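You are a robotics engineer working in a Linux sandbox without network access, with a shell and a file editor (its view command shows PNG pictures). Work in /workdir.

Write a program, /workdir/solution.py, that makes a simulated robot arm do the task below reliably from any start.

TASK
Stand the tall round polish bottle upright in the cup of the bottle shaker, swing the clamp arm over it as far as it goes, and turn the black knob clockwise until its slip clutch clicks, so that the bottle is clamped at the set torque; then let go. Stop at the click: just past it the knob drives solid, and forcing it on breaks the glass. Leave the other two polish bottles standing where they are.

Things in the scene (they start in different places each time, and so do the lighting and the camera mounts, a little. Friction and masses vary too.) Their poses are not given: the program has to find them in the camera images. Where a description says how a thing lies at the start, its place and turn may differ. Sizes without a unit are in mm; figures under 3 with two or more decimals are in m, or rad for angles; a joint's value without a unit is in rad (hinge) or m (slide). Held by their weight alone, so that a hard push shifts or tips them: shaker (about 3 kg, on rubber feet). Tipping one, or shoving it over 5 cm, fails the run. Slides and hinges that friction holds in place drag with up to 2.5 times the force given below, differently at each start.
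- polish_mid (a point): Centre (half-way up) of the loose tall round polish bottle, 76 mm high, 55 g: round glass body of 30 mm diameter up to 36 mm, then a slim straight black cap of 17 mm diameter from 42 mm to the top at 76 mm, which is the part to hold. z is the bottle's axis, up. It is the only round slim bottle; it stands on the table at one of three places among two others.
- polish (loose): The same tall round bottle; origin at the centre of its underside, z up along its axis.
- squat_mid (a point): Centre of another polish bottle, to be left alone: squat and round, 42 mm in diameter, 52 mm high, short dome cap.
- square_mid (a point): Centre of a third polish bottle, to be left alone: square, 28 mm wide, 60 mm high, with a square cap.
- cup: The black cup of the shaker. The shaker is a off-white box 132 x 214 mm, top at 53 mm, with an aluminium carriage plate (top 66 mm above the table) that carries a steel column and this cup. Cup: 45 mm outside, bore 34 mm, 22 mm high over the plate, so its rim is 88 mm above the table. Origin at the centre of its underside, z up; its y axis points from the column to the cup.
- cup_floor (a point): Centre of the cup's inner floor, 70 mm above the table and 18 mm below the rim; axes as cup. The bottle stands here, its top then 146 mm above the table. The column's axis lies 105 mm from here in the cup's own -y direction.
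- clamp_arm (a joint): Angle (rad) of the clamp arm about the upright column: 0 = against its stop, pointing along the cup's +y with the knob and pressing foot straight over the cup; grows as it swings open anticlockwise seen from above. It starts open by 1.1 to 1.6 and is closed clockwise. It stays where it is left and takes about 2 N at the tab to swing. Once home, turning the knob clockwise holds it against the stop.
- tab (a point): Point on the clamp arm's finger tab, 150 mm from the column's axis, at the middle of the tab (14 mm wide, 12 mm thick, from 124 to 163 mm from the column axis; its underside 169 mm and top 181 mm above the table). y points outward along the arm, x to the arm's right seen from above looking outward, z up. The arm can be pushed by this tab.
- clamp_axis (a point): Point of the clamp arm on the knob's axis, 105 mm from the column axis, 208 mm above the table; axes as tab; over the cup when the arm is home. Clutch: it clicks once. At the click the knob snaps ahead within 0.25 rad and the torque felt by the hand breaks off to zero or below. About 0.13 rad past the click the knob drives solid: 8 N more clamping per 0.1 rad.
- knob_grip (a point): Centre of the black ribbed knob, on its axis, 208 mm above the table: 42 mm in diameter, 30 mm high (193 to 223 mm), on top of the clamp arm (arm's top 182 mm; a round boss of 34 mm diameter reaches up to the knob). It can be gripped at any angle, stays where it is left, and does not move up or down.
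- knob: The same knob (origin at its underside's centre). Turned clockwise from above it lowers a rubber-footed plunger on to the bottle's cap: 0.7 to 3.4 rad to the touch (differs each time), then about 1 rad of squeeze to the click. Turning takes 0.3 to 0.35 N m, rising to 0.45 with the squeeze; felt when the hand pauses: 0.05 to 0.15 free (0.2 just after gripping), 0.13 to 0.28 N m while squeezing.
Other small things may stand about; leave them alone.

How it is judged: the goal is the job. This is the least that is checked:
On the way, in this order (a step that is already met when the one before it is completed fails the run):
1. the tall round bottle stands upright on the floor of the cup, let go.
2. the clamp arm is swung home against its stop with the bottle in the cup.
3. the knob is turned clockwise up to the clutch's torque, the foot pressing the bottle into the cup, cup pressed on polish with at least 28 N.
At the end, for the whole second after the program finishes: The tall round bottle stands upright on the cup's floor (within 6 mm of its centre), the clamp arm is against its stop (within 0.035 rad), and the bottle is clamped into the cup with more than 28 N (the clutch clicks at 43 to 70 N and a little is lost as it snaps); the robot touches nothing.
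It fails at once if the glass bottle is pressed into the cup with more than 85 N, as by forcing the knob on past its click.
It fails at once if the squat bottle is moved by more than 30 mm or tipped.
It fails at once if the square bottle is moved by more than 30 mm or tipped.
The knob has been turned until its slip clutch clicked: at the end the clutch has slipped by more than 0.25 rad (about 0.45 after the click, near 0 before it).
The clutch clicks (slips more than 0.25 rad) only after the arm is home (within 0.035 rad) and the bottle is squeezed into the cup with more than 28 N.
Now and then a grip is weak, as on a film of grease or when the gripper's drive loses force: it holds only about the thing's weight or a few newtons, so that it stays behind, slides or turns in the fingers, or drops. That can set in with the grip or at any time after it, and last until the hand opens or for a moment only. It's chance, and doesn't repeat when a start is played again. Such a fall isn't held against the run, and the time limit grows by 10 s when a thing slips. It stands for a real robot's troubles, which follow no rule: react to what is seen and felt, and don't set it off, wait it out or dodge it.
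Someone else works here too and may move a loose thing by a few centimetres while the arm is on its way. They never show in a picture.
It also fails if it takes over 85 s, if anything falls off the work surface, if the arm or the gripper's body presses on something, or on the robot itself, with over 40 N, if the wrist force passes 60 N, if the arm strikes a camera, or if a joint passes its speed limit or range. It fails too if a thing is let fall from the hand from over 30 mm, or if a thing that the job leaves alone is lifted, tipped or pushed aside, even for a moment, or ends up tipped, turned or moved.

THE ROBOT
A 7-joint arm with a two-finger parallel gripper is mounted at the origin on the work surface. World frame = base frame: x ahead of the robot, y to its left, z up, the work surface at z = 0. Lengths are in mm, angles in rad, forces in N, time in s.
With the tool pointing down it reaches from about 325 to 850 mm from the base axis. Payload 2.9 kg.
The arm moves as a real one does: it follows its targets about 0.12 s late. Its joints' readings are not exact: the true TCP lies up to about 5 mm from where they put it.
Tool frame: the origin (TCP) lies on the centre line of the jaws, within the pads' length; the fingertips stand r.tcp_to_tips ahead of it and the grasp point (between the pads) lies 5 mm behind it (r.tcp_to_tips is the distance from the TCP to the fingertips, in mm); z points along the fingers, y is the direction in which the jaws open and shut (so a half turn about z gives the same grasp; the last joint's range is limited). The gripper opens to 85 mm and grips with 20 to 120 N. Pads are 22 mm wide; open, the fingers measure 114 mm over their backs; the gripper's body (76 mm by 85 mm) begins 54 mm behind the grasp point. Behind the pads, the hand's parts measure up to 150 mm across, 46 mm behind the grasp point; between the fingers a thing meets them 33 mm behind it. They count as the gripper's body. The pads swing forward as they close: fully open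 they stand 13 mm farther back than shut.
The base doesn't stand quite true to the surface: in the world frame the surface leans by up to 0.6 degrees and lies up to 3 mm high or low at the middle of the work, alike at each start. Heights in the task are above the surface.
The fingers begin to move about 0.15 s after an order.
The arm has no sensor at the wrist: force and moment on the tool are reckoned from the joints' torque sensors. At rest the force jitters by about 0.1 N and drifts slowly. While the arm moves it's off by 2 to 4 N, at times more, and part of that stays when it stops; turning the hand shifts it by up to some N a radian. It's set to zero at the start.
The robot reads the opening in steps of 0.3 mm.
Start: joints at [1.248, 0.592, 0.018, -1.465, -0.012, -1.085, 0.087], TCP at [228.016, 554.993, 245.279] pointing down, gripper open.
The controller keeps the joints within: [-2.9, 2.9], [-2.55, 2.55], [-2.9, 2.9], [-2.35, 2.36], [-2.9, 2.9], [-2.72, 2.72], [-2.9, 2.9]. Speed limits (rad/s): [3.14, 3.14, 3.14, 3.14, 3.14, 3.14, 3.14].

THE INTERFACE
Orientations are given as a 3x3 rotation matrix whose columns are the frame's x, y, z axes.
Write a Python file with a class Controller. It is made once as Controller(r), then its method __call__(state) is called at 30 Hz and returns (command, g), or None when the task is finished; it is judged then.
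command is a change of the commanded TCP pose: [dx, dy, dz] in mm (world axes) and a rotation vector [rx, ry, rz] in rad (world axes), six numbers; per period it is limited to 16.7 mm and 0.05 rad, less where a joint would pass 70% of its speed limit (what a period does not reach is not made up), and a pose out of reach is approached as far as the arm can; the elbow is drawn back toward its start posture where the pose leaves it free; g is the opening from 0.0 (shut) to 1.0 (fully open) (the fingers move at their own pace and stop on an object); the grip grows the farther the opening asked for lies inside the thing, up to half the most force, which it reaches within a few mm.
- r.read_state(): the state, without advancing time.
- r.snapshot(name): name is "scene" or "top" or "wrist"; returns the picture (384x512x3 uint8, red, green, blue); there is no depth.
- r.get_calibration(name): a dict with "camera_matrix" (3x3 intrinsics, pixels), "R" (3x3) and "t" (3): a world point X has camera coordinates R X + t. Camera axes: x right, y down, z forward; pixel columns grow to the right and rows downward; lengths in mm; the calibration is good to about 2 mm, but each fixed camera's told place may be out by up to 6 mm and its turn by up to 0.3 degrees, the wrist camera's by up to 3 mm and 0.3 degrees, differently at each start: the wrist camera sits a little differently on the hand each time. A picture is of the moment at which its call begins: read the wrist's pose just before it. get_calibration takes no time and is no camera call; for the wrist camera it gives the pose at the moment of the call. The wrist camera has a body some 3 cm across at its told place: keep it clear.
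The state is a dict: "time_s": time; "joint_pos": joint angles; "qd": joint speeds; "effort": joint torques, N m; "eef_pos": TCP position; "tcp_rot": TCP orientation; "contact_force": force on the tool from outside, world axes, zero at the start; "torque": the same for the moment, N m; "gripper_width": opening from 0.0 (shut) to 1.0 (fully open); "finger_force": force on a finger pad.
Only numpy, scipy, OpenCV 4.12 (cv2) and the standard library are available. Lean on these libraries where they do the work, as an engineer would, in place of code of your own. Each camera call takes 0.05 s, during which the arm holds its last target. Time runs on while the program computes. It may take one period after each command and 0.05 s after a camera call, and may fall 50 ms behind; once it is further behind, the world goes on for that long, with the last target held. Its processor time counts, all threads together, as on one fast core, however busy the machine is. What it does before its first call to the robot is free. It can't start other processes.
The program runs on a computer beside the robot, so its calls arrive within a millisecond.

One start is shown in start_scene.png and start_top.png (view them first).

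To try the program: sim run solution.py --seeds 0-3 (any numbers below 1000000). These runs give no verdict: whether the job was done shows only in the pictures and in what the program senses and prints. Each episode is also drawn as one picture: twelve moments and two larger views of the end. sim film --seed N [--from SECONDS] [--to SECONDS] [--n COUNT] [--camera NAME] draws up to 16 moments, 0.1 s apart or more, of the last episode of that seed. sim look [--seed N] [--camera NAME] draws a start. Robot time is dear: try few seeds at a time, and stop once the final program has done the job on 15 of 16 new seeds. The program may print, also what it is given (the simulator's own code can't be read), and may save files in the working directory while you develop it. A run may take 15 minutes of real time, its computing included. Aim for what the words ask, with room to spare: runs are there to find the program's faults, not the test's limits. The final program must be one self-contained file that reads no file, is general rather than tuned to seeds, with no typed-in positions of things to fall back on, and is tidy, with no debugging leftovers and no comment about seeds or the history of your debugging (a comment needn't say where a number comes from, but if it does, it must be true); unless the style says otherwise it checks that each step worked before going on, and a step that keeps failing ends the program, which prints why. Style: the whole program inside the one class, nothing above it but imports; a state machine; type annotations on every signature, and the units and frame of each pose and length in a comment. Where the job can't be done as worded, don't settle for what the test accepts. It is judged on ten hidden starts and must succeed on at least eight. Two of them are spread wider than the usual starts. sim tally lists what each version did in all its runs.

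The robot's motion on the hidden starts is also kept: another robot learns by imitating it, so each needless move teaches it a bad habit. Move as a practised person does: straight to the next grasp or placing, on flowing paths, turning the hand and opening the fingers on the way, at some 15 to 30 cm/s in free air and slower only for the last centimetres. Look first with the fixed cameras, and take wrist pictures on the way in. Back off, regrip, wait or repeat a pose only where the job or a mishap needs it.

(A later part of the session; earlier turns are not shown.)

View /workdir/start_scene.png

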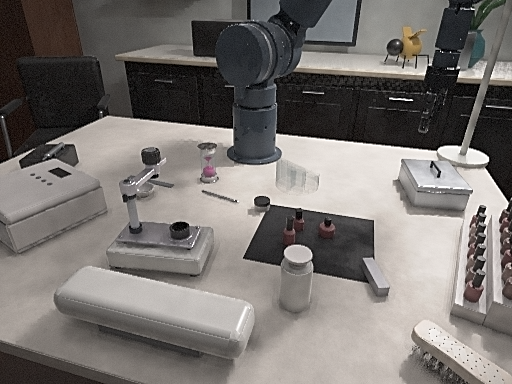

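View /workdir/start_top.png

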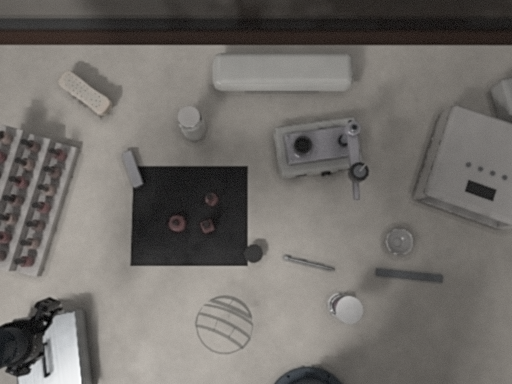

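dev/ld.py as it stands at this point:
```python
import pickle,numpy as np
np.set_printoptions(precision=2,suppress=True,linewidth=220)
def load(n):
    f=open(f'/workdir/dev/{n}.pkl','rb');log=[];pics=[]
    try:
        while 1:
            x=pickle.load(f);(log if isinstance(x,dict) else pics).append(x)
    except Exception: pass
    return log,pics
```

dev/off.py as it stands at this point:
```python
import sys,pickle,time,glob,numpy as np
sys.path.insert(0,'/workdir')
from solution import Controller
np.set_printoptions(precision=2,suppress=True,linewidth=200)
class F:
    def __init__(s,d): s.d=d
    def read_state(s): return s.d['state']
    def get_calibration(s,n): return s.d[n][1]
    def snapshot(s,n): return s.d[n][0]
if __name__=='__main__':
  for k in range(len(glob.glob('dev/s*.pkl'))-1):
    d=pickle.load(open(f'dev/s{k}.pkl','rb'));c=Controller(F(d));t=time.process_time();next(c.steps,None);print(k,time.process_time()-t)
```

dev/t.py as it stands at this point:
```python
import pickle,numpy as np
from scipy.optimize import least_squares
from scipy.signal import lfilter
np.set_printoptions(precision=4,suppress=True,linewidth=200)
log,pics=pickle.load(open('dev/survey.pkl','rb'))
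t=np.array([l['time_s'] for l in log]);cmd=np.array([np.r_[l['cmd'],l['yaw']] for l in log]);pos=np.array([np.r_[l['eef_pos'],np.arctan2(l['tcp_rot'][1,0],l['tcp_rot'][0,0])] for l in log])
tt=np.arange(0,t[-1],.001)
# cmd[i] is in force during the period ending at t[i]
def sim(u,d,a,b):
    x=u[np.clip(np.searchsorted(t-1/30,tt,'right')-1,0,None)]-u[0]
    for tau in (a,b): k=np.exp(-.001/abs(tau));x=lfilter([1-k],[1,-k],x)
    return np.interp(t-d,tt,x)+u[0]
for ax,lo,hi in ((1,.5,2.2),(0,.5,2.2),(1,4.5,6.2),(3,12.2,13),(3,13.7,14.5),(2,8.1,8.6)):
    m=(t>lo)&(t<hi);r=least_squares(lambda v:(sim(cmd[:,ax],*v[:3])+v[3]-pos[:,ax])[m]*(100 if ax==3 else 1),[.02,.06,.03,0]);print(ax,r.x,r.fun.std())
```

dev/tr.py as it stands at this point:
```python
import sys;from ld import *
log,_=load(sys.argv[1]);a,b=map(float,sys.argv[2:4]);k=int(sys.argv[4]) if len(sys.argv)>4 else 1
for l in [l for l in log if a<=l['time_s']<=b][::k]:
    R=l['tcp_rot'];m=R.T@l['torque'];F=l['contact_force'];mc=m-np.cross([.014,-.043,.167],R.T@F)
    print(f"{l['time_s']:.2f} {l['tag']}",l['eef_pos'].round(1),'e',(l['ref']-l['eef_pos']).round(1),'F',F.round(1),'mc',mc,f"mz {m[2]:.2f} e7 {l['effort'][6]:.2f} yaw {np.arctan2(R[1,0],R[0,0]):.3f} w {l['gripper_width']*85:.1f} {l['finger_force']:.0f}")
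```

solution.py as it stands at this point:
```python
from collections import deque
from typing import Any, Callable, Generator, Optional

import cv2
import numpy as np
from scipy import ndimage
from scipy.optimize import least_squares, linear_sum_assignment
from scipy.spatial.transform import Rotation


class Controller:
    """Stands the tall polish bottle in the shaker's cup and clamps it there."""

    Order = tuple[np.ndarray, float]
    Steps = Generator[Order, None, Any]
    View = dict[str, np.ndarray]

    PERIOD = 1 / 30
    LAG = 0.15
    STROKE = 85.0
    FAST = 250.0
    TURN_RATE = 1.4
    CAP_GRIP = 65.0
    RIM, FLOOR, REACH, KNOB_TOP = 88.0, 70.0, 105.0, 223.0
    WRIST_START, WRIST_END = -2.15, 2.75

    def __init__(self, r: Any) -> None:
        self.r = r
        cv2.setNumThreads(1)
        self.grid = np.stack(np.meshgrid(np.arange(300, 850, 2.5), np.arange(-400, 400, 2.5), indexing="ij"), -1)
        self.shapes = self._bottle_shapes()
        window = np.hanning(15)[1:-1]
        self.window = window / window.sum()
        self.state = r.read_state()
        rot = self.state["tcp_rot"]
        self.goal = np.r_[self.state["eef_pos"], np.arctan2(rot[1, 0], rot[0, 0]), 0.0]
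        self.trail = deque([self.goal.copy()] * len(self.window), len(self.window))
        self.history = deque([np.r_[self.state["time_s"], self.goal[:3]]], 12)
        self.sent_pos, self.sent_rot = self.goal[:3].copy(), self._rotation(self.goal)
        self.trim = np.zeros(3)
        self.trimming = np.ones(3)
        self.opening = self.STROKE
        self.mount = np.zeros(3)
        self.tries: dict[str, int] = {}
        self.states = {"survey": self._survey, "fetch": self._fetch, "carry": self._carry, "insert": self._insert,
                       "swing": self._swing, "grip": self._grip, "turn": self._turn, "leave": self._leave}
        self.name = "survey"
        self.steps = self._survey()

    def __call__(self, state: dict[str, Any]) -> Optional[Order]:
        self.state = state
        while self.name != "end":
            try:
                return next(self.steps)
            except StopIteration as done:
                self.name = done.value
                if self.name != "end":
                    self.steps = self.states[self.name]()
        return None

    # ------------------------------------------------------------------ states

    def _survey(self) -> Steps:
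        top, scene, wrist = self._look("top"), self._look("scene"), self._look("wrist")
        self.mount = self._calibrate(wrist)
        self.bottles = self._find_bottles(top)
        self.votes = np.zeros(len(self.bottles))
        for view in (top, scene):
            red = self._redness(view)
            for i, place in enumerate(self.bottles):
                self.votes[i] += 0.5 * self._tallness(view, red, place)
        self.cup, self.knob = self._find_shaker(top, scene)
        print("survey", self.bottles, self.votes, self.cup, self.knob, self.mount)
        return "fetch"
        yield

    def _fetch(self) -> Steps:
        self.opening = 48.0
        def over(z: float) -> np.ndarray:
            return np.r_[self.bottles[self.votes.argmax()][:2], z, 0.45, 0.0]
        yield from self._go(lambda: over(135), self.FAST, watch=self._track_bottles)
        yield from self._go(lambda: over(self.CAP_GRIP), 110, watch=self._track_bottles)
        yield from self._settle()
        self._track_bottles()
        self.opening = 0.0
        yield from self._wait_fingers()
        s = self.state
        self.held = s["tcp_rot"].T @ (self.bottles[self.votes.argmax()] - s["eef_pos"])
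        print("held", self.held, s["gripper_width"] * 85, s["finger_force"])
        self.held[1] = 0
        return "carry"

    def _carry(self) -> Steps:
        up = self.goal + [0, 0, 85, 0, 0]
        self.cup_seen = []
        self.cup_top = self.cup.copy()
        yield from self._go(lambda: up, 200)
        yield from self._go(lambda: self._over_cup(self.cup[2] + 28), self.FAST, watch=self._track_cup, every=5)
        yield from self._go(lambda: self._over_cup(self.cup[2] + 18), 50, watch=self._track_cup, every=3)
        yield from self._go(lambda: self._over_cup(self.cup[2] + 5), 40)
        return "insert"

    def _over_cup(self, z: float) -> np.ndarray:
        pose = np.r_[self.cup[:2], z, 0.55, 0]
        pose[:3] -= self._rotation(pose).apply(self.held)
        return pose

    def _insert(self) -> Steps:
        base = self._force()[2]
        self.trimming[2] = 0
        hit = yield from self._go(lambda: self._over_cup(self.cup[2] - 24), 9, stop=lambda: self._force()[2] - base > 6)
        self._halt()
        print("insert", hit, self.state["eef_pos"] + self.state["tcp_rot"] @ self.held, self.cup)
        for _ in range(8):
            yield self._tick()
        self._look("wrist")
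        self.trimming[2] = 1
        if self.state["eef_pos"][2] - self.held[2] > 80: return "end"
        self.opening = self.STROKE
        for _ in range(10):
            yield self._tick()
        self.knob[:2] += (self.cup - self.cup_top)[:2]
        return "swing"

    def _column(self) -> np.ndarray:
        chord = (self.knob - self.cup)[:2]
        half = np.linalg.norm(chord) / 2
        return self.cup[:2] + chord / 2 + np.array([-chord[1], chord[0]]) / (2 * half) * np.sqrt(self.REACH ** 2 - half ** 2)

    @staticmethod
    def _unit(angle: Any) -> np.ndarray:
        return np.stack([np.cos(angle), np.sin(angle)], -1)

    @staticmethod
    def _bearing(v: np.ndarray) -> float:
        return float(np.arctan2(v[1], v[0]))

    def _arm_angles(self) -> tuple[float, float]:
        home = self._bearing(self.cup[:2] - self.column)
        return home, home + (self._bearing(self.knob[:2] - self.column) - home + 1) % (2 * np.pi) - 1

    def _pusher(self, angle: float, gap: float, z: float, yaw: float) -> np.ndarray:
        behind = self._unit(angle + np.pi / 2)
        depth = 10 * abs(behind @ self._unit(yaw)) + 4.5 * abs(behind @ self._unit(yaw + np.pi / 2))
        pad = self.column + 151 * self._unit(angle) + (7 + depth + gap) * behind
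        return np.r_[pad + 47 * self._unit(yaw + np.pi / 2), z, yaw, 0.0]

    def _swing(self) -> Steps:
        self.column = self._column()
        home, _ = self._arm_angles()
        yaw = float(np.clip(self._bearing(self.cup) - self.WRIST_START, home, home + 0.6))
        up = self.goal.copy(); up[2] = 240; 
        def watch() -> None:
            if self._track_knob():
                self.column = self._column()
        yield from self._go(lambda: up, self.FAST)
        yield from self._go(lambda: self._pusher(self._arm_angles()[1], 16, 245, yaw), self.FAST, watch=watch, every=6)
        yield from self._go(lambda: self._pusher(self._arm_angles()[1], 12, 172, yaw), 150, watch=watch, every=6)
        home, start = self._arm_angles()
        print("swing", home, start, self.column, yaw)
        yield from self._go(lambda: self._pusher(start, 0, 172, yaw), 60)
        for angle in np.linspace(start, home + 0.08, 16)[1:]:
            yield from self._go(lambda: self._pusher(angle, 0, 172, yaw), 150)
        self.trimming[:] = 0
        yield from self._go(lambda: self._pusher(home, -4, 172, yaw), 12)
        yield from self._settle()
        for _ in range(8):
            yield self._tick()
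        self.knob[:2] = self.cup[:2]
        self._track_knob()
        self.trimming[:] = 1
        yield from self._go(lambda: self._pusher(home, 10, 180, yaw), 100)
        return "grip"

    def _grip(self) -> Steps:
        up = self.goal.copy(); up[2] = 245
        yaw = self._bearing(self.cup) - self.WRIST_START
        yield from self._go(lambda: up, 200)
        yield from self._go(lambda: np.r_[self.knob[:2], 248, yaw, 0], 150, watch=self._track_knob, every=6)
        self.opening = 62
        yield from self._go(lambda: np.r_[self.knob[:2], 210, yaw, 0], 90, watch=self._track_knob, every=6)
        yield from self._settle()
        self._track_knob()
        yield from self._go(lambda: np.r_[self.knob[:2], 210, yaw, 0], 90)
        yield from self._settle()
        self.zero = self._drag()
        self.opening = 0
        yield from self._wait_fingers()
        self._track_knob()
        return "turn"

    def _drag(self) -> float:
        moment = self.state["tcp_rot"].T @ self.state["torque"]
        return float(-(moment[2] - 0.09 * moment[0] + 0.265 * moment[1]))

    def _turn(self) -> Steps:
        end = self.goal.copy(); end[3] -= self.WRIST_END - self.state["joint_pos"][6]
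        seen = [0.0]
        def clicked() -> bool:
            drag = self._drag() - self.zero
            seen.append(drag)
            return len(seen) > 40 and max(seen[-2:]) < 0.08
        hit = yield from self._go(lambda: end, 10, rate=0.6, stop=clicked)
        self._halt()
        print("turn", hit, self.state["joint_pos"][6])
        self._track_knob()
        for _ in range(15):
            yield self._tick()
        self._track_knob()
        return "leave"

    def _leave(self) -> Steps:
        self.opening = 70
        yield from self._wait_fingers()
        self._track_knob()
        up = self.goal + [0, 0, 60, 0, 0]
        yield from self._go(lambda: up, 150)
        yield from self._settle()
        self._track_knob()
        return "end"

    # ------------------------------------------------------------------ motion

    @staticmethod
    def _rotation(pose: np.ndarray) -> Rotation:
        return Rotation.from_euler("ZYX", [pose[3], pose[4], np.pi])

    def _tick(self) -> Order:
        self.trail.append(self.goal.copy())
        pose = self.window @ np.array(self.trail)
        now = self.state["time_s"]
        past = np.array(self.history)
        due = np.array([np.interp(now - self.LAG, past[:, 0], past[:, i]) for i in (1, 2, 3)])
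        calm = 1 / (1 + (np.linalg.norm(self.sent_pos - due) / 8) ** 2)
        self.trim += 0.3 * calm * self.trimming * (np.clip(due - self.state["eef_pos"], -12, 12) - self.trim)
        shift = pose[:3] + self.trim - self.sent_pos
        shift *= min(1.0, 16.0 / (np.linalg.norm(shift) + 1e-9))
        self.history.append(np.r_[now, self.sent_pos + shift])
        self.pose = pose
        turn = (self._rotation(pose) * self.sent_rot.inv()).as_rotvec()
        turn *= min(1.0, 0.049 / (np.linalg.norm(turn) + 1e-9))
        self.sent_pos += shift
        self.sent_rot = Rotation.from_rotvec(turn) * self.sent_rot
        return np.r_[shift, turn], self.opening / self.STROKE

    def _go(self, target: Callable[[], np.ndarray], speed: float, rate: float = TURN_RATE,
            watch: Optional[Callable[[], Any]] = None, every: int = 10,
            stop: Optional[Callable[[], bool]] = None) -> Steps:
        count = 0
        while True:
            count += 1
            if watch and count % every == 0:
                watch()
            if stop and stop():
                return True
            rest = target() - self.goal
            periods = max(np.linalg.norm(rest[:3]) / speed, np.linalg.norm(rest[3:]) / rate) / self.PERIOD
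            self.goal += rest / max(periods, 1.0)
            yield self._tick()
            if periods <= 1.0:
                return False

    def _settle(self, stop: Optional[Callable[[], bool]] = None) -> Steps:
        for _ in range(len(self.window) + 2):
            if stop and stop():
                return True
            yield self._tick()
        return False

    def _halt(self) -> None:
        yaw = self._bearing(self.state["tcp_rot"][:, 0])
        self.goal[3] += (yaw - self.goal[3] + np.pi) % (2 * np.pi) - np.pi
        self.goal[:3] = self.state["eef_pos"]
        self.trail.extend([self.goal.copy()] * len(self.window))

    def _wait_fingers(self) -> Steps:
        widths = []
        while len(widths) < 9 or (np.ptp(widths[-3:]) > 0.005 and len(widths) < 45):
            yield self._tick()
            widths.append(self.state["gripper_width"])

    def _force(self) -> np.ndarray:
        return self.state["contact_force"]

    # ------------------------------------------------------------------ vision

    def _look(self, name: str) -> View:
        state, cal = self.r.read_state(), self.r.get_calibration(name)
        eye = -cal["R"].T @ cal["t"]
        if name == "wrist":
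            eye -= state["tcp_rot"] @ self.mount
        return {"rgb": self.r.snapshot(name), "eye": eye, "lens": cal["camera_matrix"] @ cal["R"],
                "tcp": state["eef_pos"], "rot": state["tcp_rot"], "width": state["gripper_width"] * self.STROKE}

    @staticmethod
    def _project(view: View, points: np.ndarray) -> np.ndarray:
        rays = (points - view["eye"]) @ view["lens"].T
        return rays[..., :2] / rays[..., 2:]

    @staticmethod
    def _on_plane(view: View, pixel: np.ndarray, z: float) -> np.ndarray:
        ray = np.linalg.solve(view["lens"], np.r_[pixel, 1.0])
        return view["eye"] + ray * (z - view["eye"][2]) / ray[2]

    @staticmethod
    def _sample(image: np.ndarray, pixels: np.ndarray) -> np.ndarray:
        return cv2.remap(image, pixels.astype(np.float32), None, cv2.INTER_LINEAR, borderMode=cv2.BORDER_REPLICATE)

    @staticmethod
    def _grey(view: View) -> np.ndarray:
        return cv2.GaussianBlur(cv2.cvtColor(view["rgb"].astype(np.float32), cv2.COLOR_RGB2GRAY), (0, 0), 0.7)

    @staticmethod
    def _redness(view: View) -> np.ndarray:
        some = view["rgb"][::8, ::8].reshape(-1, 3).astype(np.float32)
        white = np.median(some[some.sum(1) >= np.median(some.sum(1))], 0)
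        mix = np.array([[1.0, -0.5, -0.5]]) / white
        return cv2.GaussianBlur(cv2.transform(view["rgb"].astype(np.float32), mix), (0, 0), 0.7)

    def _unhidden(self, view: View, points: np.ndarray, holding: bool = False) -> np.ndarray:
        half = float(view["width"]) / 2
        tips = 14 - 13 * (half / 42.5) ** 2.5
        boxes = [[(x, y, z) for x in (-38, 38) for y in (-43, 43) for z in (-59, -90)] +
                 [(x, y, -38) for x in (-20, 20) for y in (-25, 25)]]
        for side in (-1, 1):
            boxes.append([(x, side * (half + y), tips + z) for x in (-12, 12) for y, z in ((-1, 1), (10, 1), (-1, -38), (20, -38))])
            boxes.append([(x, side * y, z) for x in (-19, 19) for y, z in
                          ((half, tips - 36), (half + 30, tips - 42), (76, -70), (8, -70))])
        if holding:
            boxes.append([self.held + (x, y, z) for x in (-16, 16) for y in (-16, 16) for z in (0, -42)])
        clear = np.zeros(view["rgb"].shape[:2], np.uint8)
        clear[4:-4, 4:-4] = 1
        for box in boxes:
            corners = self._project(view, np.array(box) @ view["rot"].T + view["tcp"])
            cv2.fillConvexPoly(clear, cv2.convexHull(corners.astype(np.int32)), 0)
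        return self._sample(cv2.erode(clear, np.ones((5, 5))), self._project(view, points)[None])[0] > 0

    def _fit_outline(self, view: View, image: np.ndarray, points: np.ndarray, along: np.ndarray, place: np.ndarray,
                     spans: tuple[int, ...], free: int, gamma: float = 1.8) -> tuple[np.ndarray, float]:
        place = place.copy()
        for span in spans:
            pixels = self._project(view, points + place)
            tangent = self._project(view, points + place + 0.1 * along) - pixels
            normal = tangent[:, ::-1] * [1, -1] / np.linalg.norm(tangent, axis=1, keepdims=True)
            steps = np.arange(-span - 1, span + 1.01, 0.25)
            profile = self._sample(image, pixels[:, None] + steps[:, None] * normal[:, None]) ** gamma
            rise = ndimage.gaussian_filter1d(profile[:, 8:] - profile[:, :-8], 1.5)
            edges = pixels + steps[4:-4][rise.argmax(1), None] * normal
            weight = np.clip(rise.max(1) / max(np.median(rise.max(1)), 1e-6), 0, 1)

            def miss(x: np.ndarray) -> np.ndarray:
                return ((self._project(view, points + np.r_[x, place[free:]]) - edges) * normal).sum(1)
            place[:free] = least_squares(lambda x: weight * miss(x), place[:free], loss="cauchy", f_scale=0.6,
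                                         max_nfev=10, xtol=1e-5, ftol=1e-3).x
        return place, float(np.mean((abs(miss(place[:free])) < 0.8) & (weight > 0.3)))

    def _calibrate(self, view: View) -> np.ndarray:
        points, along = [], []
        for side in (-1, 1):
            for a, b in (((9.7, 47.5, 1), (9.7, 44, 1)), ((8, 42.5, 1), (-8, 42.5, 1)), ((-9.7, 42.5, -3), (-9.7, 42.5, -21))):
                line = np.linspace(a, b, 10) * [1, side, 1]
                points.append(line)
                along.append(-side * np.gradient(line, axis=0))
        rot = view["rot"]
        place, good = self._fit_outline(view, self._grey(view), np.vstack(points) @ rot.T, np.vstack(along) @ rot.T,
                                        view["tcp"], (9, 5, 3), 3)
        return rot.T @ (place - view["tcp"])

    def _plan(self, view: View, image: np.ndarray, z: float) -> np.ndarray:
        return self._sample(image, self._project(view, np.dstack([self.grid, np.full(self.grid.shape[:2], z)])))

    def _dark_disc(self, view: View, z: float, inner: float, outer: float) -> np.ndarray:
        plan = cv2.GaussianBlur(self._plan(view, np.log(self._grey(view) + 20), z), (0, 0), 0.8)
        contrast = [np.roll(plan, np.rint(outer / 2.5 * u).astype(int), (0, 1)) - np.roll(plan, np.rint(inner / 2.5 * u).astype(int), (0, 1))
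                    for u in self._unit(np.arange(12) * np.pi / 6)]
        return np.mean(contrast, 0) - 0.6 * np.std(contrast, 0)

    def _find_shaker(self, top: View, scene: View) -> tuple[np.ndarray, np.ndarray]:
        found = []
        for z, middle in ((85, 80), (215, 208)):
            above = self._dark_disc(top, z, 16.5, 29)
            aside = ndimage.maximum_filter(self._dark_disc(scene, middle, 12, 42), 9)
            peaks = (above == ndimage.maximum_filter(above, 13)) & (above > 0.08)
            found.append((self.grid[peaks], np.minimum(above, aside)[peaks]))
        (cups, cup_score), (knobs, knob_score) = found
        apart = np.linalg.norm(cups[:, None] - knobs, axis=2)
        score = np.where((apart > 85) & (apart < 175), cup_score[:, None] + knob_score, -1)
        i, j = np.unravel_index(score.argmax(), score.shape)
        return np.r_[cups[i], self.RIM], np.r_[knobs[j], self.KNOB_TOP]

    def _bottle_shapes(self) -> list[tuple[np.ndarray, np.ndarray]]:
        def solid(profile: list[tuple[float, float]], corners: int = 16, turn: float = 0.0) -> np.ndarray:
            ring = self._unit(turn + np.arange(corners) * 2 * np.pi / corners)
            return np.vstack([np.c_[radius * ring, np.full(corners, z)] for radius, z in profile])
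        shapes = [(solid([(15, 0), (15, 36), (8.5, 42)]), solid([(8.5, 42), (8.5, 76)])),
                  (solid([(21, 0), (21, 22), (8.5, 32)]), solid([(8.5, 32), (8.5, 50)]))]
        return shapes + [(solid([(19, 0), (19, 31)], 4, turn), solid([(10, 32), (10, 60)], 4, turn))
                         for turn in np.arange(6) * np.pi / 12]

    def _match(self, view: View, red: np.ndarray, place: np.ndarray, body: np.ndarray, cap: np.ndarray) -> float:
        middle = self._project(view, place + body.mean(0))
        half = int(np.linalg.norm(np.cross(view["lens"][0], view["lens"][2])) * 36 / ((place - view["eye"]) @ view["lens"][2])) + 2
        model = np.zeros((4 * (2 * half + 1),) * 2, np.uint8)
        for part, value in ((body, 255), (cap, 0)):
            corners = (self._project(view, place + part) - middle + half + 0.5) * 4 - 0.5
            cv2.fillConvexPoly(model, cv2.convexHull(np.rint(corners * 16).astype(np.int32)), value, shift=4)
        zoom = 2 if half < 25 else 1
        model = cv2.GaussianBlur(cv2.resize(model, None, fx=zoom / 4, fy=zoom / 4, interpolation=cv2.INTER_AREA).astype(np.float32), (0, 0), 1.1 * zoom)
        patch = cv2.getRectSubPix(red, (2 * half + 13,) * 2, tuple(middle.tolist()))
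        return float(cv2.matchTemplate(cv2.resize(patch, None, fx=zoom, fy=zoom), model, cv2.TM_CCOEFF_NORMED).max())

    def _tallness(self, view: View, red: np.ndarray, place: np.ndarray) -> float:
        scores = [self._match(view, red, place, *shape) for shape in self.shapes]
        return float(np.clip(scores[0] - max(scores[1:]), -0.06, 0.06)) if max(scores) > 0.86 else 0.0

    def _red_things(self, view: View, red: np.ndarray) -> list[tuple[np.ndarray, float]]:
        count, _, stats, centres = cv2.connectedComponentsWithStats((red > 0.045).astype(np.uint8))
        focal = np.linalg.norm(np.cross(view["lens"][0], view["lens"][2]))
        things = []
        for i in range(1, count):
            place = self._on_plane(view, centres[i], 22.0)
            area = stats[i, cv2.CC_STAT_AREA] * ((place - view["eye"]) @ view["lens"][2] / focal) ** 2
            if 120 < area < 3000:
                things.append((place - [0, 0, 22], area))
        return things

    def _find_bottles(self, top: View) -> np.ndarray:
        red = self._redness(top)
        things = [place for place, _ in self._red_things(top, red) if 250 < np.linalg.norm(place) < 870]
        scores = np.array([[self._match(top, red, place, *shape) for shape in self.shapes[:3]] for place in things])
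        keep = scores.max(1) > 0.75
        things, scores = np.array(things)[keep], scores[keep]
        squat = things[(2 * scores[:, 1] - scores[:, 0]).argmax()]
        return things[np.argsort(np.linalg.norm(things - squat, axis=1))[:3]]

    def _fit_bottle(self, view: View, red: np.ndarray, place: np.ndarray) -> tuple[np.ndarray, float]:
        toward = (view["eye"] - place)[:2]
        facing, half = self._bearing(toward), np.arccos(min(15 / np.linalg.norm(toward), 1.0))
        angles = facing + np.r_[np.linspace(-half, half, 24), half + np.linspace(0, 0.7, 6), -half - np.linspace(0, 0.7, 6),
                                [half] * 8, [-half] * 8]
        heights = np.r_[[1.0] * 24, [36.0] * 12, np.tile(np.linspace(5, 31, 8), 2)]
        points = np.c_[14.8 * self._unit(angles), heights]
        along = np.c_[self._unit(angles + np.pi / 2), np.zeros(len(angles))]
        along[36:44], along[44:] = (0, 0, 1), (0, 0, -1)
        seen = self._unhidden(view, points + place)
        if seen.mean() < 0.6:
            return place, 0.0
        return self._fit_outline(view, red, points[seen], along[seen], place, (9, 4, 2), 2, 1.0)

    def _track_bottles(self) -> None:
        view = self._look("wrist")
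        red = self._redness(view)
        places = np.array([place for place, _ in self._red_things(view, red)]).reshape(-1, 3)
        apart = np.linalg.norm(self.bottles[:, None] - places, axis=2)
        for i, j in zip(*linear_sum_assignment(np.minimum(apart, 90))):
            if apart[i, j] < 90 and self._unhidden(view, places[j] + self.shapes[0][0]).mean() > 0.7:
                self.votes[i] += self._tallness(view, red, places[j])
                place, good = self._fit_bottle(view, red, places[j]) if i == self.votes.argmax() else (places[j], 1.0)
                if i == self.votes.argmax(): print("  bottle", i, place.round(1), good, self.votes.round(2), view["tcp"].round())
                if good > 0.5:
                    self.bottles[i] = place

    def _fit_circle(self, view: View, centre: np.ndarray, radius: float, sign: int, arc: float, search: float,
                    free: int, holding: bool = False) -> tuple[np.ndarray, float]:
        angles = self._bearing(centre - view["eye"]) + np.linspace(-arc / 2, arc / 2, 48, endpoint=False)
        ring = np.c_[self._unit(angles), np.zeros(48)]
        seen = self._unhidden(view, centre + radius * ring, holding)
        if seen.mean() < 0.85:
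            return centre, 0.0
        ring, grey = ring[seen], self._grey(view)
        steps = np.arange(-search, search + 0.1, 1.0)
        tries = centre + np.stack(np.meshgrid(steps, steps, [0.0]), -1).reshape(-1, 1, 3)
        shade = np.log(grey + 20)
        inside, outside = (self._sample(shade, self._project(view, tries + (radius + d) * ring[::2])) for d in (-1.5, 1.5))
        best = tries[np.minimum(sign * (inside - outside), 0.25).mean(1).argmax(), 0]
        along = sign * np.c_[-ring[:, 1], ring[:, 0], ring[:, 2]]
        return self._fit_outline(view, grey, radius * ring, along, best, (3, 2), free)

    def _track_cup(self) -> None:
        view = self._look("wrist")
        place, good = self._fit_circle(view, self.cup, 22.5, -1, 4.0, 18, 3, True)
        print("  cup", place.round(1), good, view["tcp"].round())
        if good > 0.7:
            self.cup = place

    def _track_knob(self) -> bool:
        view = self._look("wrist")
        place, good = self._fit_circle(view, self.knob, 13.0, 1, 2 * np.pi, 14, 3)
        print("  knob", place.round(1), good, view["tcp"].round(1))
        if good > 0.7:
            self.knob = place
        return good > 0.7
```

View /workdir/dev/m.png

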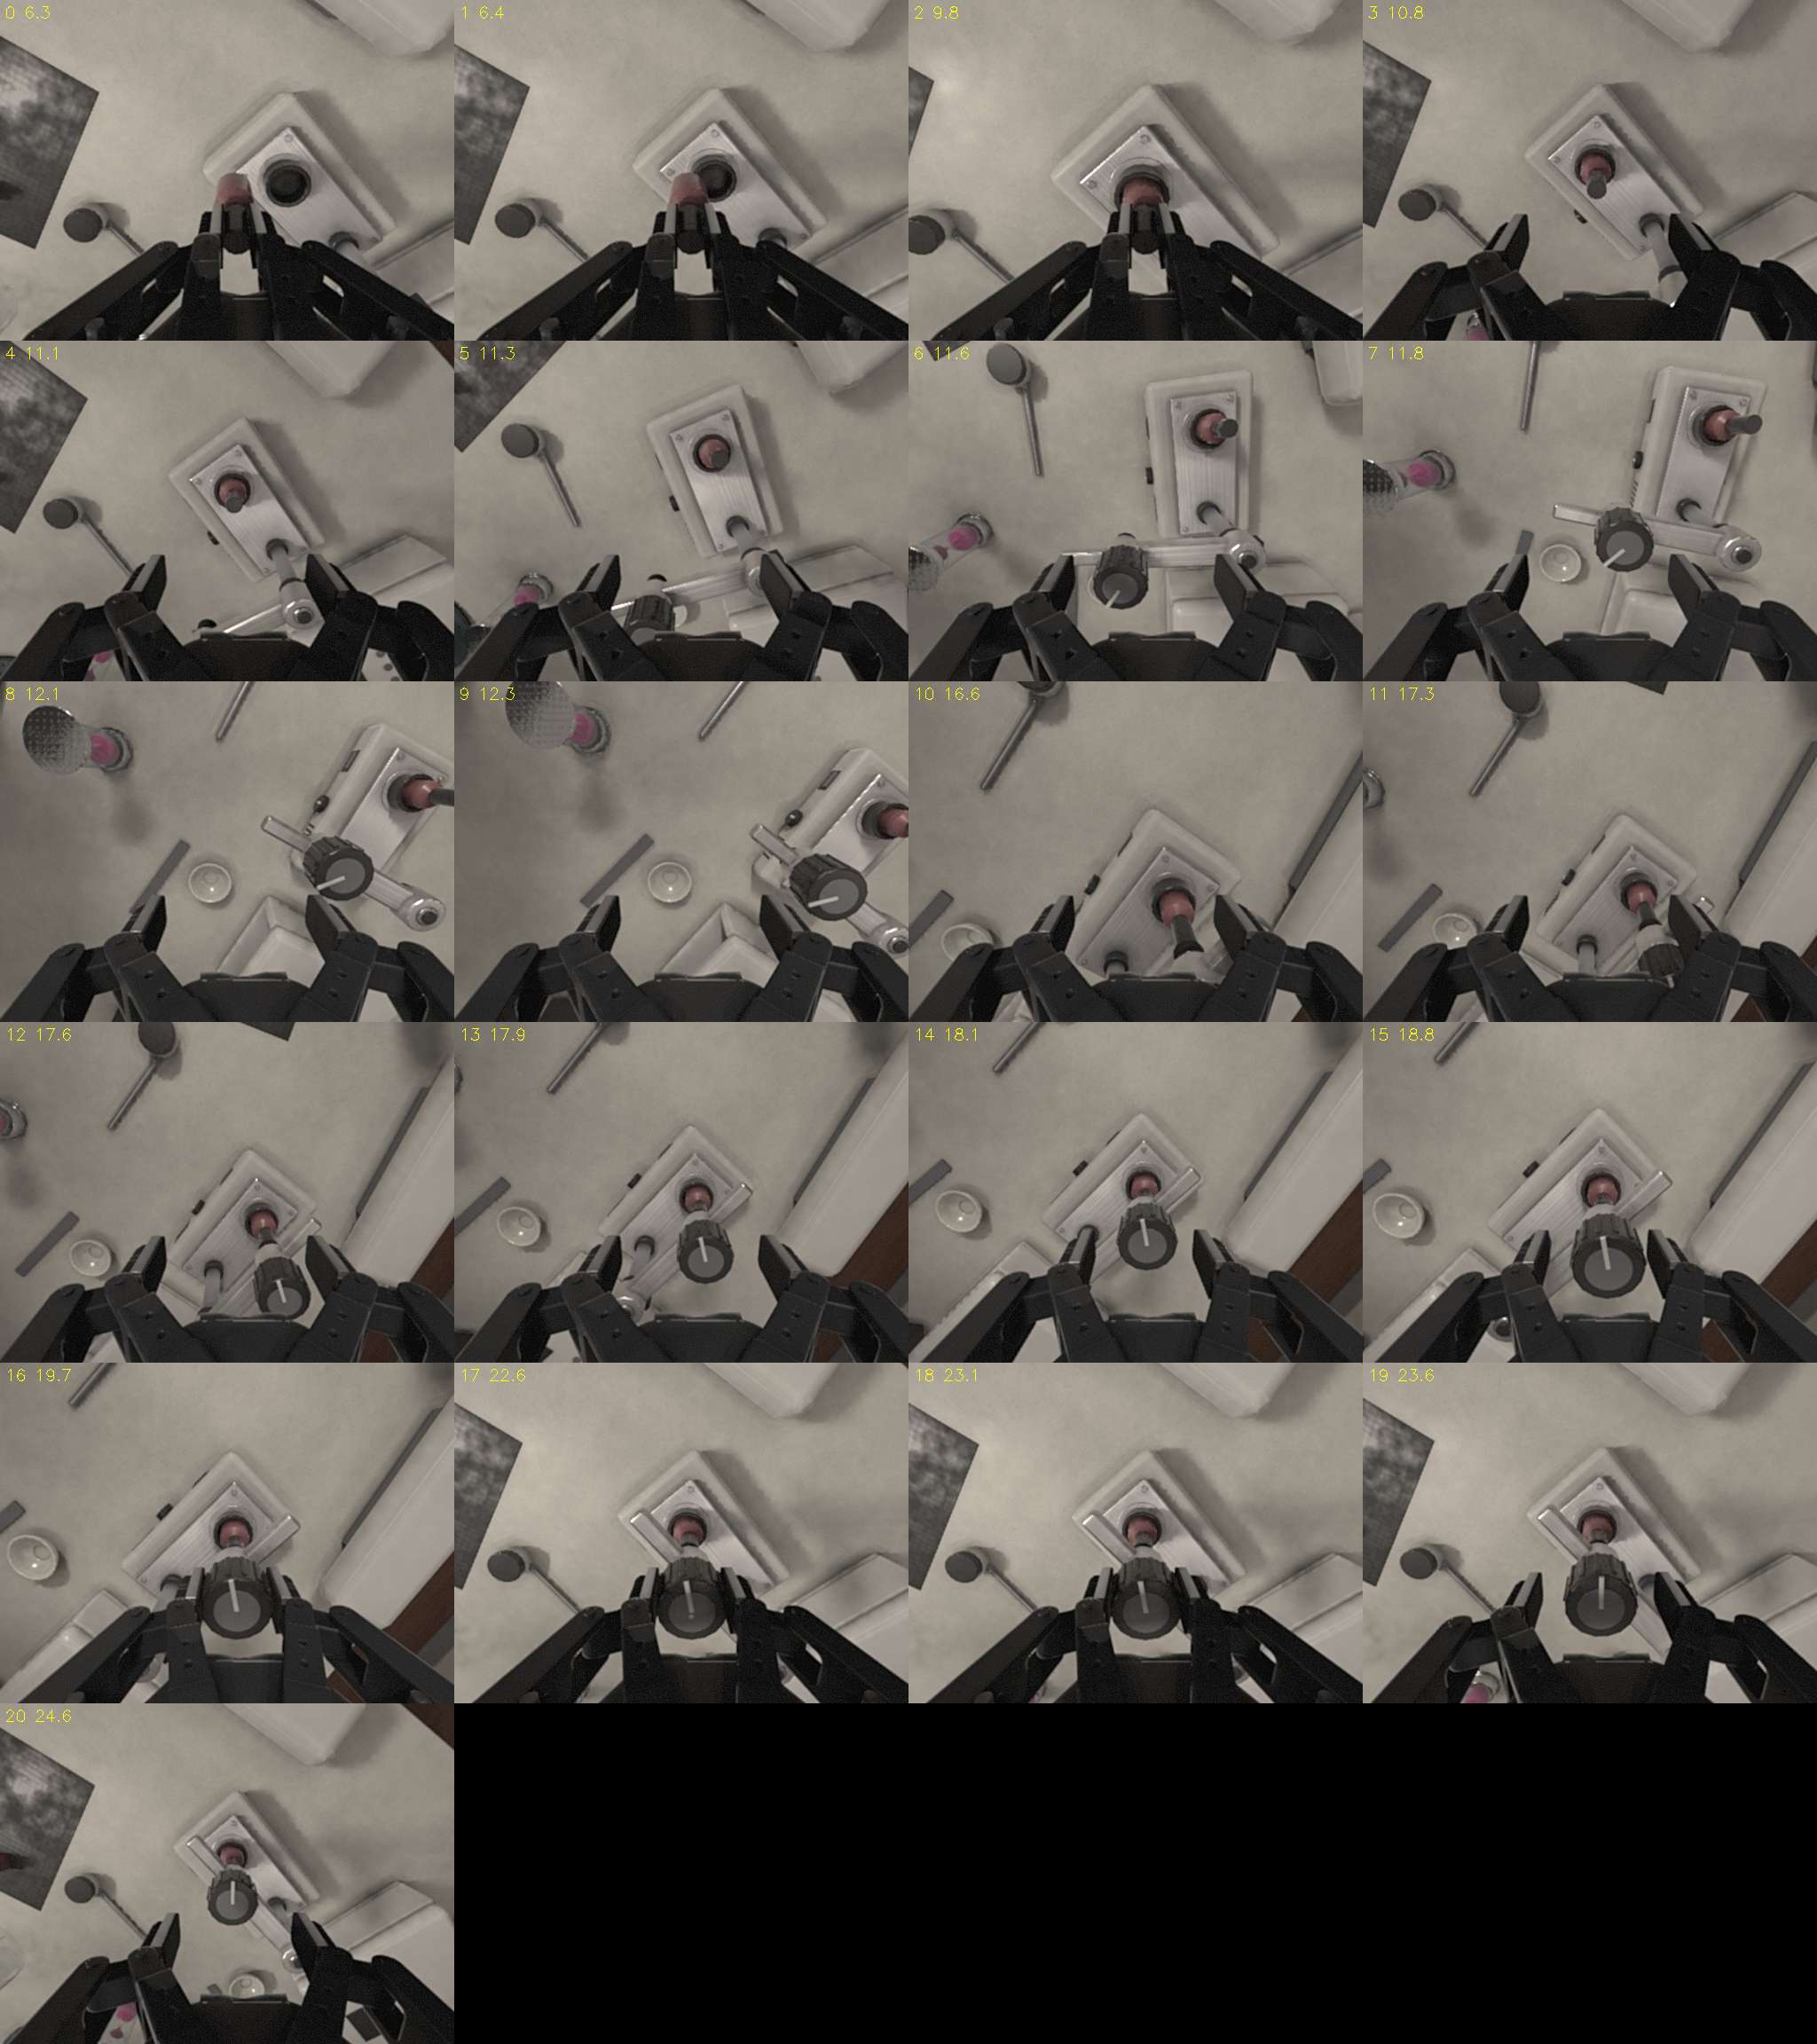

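```bash
cd /workdir; python3 - <<'E'
s=open('solution.py').read()
a=s.index('        boxes = [[(x, y, z) for x in (-38');b=s.index('        if holding:')
s=s[:a]+'''        boxes = [[(x, y, z) for y in (-30, 30) for x, z in ((-20, -38), (20, -38), (-38, -90), (38, -90))]]
        for side in (-1, 1):
            boxes.append([(x, side * (half + y), tips + z) for x in (-10, 10) for y, z in ((0, 0), (9, 0), (0, -38), (18, -38))])
            boxes.append([(x, side * y, z) for x in (-18, 18) for y, z in
                          ((half + 1, tips - 40), (half + 30, tips - 42), (70, -70), (12, -70))])
'''+s[b:]
s=s.replace('np.ones((5, 5))','np.ones((3, 3))')
s=s.replace('        return self._sample(cv2.erode','        self.dbg = clear\n        return self._sample(cv2.erode')
open('solution.py','w').write(s)
E
cat >> dev/off.py <<'E'
def ctl(name):
    from ld import load
    log,pics=load(name);c=Controller(F({'state':log[0]}));c.mount=log[-1]['mount'];return c,log,pics
def view(c,p):
    c.r=F({'state':p[3],p[0]:(p[1],p[2])});return c._look(p[0])
E
cat > dev/t.py <<'E'
from off import *
import cv2
c,log,pics=ctl('r0');L=[]
for i in range(21,len(pics)):
    v=view(c,pics[i]);k=np.array([651,-77,223.]) if i>27 else np.array([521,-141,223.])
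    k,g=c._fit_circle(v,k,13,1,6.28,12,3);cu,g2=c._fit_circle(v,np.array([651,-77,86.]),22.5,-1,6.28,8,2)
    b=c._fit_circle(v,np.array([651,-77,86.]),22.5,-1,4,8,2)
    print(i,f"{pics[i][3]['time_s']:.1f}",k,round(g,2),'cup',cu,round(g2,2),b[0],v['tcp'])
    if i in (21,25,28,30,31,33,34,38):
        im=v['rgb'][...,::-1].copy();im[...,1][c.dbg==0]+=40;L.append(im)
cv2.imwrite('dev/m.png',np.vstack([np.hstack(L[:4]),np.hstack(L[4:])]))
print([(round(l['time_s'],2),round(l['finger_force'],1)) for l in log if 12.9<l['time_s']<17][::2])
E
python3 dev/t.py; python3 dev/tr.py r0 22.4 22.8 1
```

View /workdir/dev/m.png

```text
21 10.8 [ 521. -141.  223.] 0.0 cup [650.99 -75.73  86.  ] 0.85 [651.07 -75.62  86.  ] [651.15 -75.79 203.71]
22 11.1 [ 521. -141.  223.] 0.0 cup [651.12 -75.51  86.  ] 0.81 [650.91 -75.83  86.  ] [640.89 -81.97 239.05]
23 11.3 [ 521. -141.  223.] 0.0 cup [651.74 -75.95  86.  ] 1.0 [651.85 -76.    86.  ] [594.46 -99.95 244.54]
24 11.6 [ 521. -141.  223.] 0.0 cup [652.54 -76.49  86.  ] 0.81 [652.58 -76.45  86.  ] [ 548.07 -119.69  245.71]
25 11.8 [ 520.85 -140.65  222.88] 0.96 cup [653.36 -76.81  86.  ] 0.79 [653.34 -76.79  86.  ] [ 501.71 -139.89  246.59]
26 12.1 [ 520.95 -140.57  223.71] 0.98 cup [653.89 -77.39  86.  ] 0.56 [653.82 -77.29  86.  ] [ 448.39 -163.32  247.38]
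27 12.3 [ 521.58 -140.96  223.25] 0.96 cup [651. -77.  86.] 0.0 [651. -77.  86.] [ 425.61 -169.58  239.48]
28 16.6 [651. -77. 223.] 0.0 cup [651. -77.  86.] 0.0 [651. -77.  86.] [609.2  -42.22 172.96]
29 17.3 [651. -77. 223.] 0.0 cup [657.75 -81.63  86.  ] 0.6 [657.82 -81.73  86.  ] [589.1  -38.06 215.65]
30 17.6 [651. -77. 223.] 0.0 cup [657.34 -81.46  86.  ] 0.71 [657.48 -81.59  86.  ] [600.45 -38.92 245.29]
31 17.9 [651. -77. 223.] 0.0 cup [657.03 -81.    86.  ] 0.75 [657.26 -81.17  86.  ] [633.71 -63.41 248.31]
32 18.1 [654.56 -79.75 225.4 ] 0.98 cup [654.4  -76.77  86.  ] 0.38 [654.07 -76.01  86.  ] [649.64 -75.3  241.05]
33 18.8 [651. -77. 223.] 0.0 cup [656.88 -80.53  86.  ] 0.73 [656.96 -80.5   86.  ] [649.99 -80.83 208.64]
34 19.7 [651. -77. 223.] 0.0 cup [656.66 -80.55  86.  ] 0.73 [656.5  -80.17  86.  ] [652.59 -76.06 211.62]
35 22.6 [651. -77. 223.] 0.0 cup [650.63 -80.37  86.  ] 0.67 [654.32 -79.34  86.  ] [650.63 -76.78 212.16]
36 23.1 [651. -77. 223.] 0.0 cup [651.45 -77.93  86.  ] 0.65 [652.7  -77.53  86.  ] [650.9  -74.86 211.49]
37 23.6 [651. -77. 223.] 0.0 cup [650.65 -78.21  86.  ] 0.65 [654.82 -76.98  86.  ] [649.15 -76.83 210.7 ]
38 24.6 [647.05 -78.34 223.26] 0.98 cup [651.76 -77.53  86.  ] 0.44 [655.83 -75.8   86.  ] [652.02 -76.63 271.8 ]
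[(12.93, 0.0), (13.0, 0.0), (13.07, 2.1), (13.13, 1.9), (13.2, 1.9), (13.27, 1.9), (13.33, 2.0), (13.4, 2.0), (13.47, 2.0), (13.53, 2.0), (13.6, 1.9), (13.67, 1.9), (13.73, 1.9), (13.8, 1.9), (13.87, 1.9), (13.93, 1.9), (14.0, 1.9), (14.07, 1.8), (14.13, 1.9), (14.2, 1.9), (14.27, 2.0), (14.33, 2.1), (14.4, 2.1), (14.47, 2.1), (14.53, 2.1), (14.6, 2.0), (14.67, 2.0), (14.73, 1.9), (14.8, 1.8), (14.87, 1.8), (14.93, 1.8), (15.0, 1.8), (15.07, 1.8), (15.13, 1.8), (15.2, 1.8), (15.27, 1.8), (15.33, 1.9), (15.4, 1.9), (15.47, 1.9), (15.53, 1.8), (15.6, 2.6), (15.67, 3.8), (15.73, 4.7), (15.8, 4.9), (15.87, 5.0), (15.93, 5.3), (16.0, 5.5), (16.07, 5.6), (16.13, 5.7), (16.2, 5.8), (16.27, 5.8), (16.33, 5.8), (16.4, 5.7), (16.47, 5.7), (16.53, 5.7), (16.6, 5.5), (16.72, 5.5), (16.78, 5.4), (16.85, 4.8), (16.92, 3.0), (16.98, 0.4)]
22.42 turn [650.7 -77.5 212.2] e [ 0.3  0.9 -2.2] F [  6.6 -14.5   7.7] mc [-1.02 -0.08 -0.56] mz -0.48 e7 1.50 yaw 0.642 w 39.2 62
22.45 turn [650.6 -77.3 212.2] e [ 0.4  0.7 -2.2] F [  6.9 -14.    8.4] mc [-0.95 -0.04 -0.59] mz -0.48 e7 1.48 yaw 0.621 w 39.2 62
22.48 turn [650.6 -77.  212.2] e [ 0.3  0.4 -2.2] F [  5.7 -14.8   7.8] mc [-0.96 -0.06 -0.53] mz -0.46 e7 1.50 yaw 0.601 w 39.2 62
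22.52 turn [650.7 -76.8 212.2] e [ 0.3  0.2 -2.2] F [  7.  -14.2   7.9] mc [-0.99 -0.1  -0.44] mz -0.30 e7 1.29 yaw 0.580 w 39.2 62
22.55 turn [650.6 -76.8 212.2] e [ 0.  0. -0.] F [  6.4 -16.4   6.6] mc [-0.94 -0.05 -0.35] mz -0.25 e7 1.23 yaw 0.559 w 39.2 62
22.63 turn [650.6 -76.8 212. ] e [-0.  -0.   0.1] F [  6.9 -15.2   6.6] mc [-0.81  0.02 -0.11] mz 0.06 e7 0.47 yaw 0.513 w 39.2 62
22.67 turn [650.7 -76.5 211.9] e [-0.1 -0.3  0.3] F [  7.7 -15.    6.1] mc [-0.75 -0.02 -0.09] mz 0.13 e7 -0.42 yaw 0.510 w 39.2 62
22.70 turn [650.6 -76.1 211.8] e [ 0.  -0.7  0.3] F [  8.3 -13.1   5.6] mc [-0.67 -0.01  0.02] mz 0.27 e7 -1.42 yaw 0.514 w 39.2 62
22.73 turn [650.4 -75.5 211.7] e [ 0.2 -1.3  0.4] F [  6.5 -16.    7.4] mc [-0.82 -0.08  0.1 ] mz 0.24 e7 -1.02 yaw 0.524 w 39.2 62
22.77 turn [650.4 -74.7 211.6] e [ 0.2 -2.1  0.6] F [  3.  -14.7  14.8] mc [-1.06 -0.34  0.24] mz 0.24 e7 -1.06 yaw 0.532 w 39.2 62
22.80 turn [650.5 -74.4 211.5] e [ 0.2 -2.4  0.6] F [  2.5 -15.   17.2] mc [-1.18 -0.48  0.3 ] mz 0.27 e7 -1.08 yaw 0.539 w 39.2 62
```

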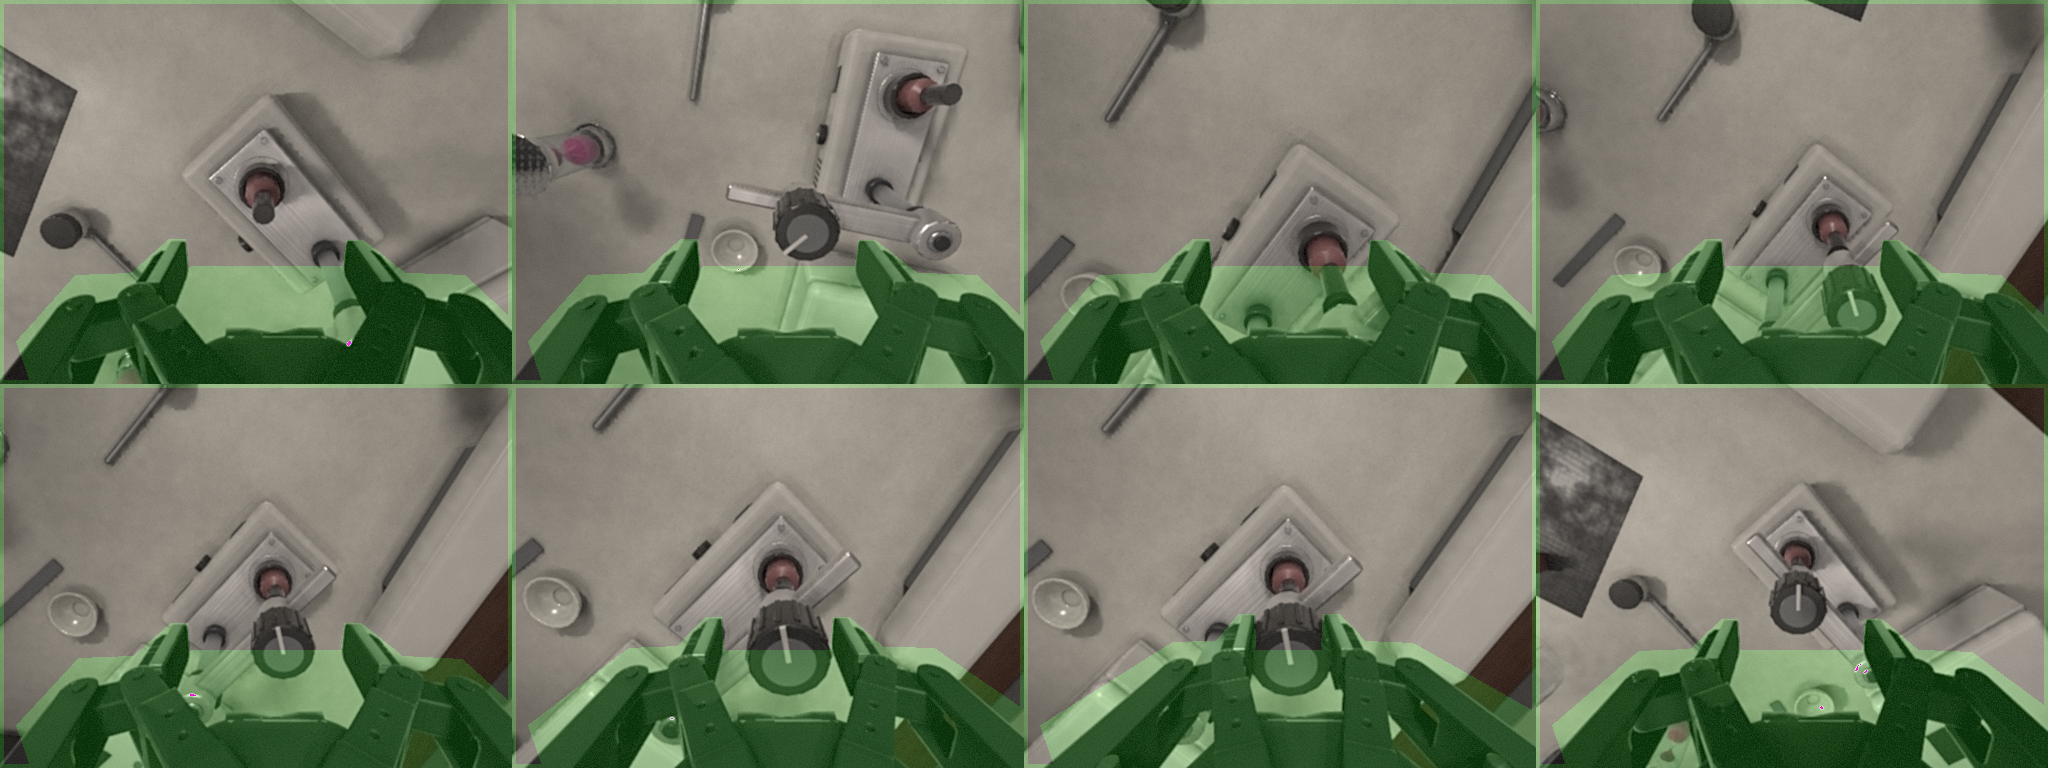

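```bash
cd /workdir; cat > dev/t.py <<'E'
from off import *
import cv2
from scipy import ndimage
c,log,pics=ctl('r0')
c._unhidden=lambda v,p,h=False: np.ones(len(p),bool)
def pointer(v,k):
    a=np.arange(360)*np.pi/180;r=np.arange(5,18.,.5)
    P=k+np.dstack([r[:,None]*np.cos(a),r[:,None]*np.sin(a),0*r[:,None]*a])
    s=c._sample(np.log(c._grey(v)+20),c._project(v,P))
    ridge=np.array([np.minimum(q-np.roll(q,n),q-np.roll(q,-n)) for q,n in zip(s,np.rint(np.degrees(2.6/r)).astype(int))]).mean(0)
    ridge=ndimage.gaussian_filter1d(ridge,2,mode='wrap');return a[ridge.argmax()],ridge.max(),np.sort(ridge)[-40]
for i in range(30,39):
    v=view(c,pics[i]);k,g=c._fit_circle(v,np.array([652,-78,223.]),13,1,6.28,12,3);p=pointer(v,k)
    print(i,k,round(g,2),v['rot'].T@(k-v['tcp']),np.array(p),round(p[0]-c._bearing(v['rot'][:,0]),3))
def fitb(L):
    A=np.vstack([np.c_[l['tcp_rot'][:2,:2],np.eye(2)] for l in L]);y=np.concatenate([l['contact_force'][:2] for l in L]);return np.linalg.lstsq(A,y,rcond=None)[0]
print(fitb([l for l in log if l['time_s']<19.3 and l['finger_force']<.1]),fitb([l for l in log if 10.3<l['time_s']<19.3 and l['finger_force']<.1]))
print(fitb(pickle.load(open('dev/survey.pkl','rb'))[0]))
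E
python3 dev/t.py
```

```text
30 [654.55 -80.05 225.65] 0.88 [-56.33  38.04  19.58] [ 2.22  0.57 -0.  ] 0.319
31 [654.54 -79.82 225.61] 0.98 [-23.38  12.44  22.73] [ 2.22  0.56 -0.  ] 0.233
32 [654.56 -79.76 225.39] 0.98 [-6.17  2.45 15.65] [ 2.22  0.56 -0.  ] 0.19
33 [654.44 -79.37 226.15] 0.96 [ -0.69   4.59 -17.52] [ 2.22  0.61 -0.  ] 0.187
34 [654.17 -79.31 226.15] 0.98 [ -3.62   0.01 -14.53] [ 2.22  0.58 -0.  ] 0.183
35 [646.1  -79.98 225.33] 0.94 [ -5.43   0.53 -13.21] [ 0.73  0.58 -0.  ] 0.174
36 [646.31 -78.08 224.83] 0.96 [ -5.54   0.47 -13.36] [ 0.73  0.55 -0.  ] 0.18
37 [647.79 -78.45 225.49] 0.98 [ -2.     0.66 -14.79] [ 0.56  0.62 -0.01] -0.0
38 [647.04 -78.36 223.23] 0.98 [-5.2  -1.2  48.57] [ 0.54  0.51 -0.  ] -0.018
[ 3.61 -1.04 -1.15 -3.02] [ 4.32 -1.04 -0.81 -3.69]
[ 3.98 -0.92 -1.43 -3.11]
```

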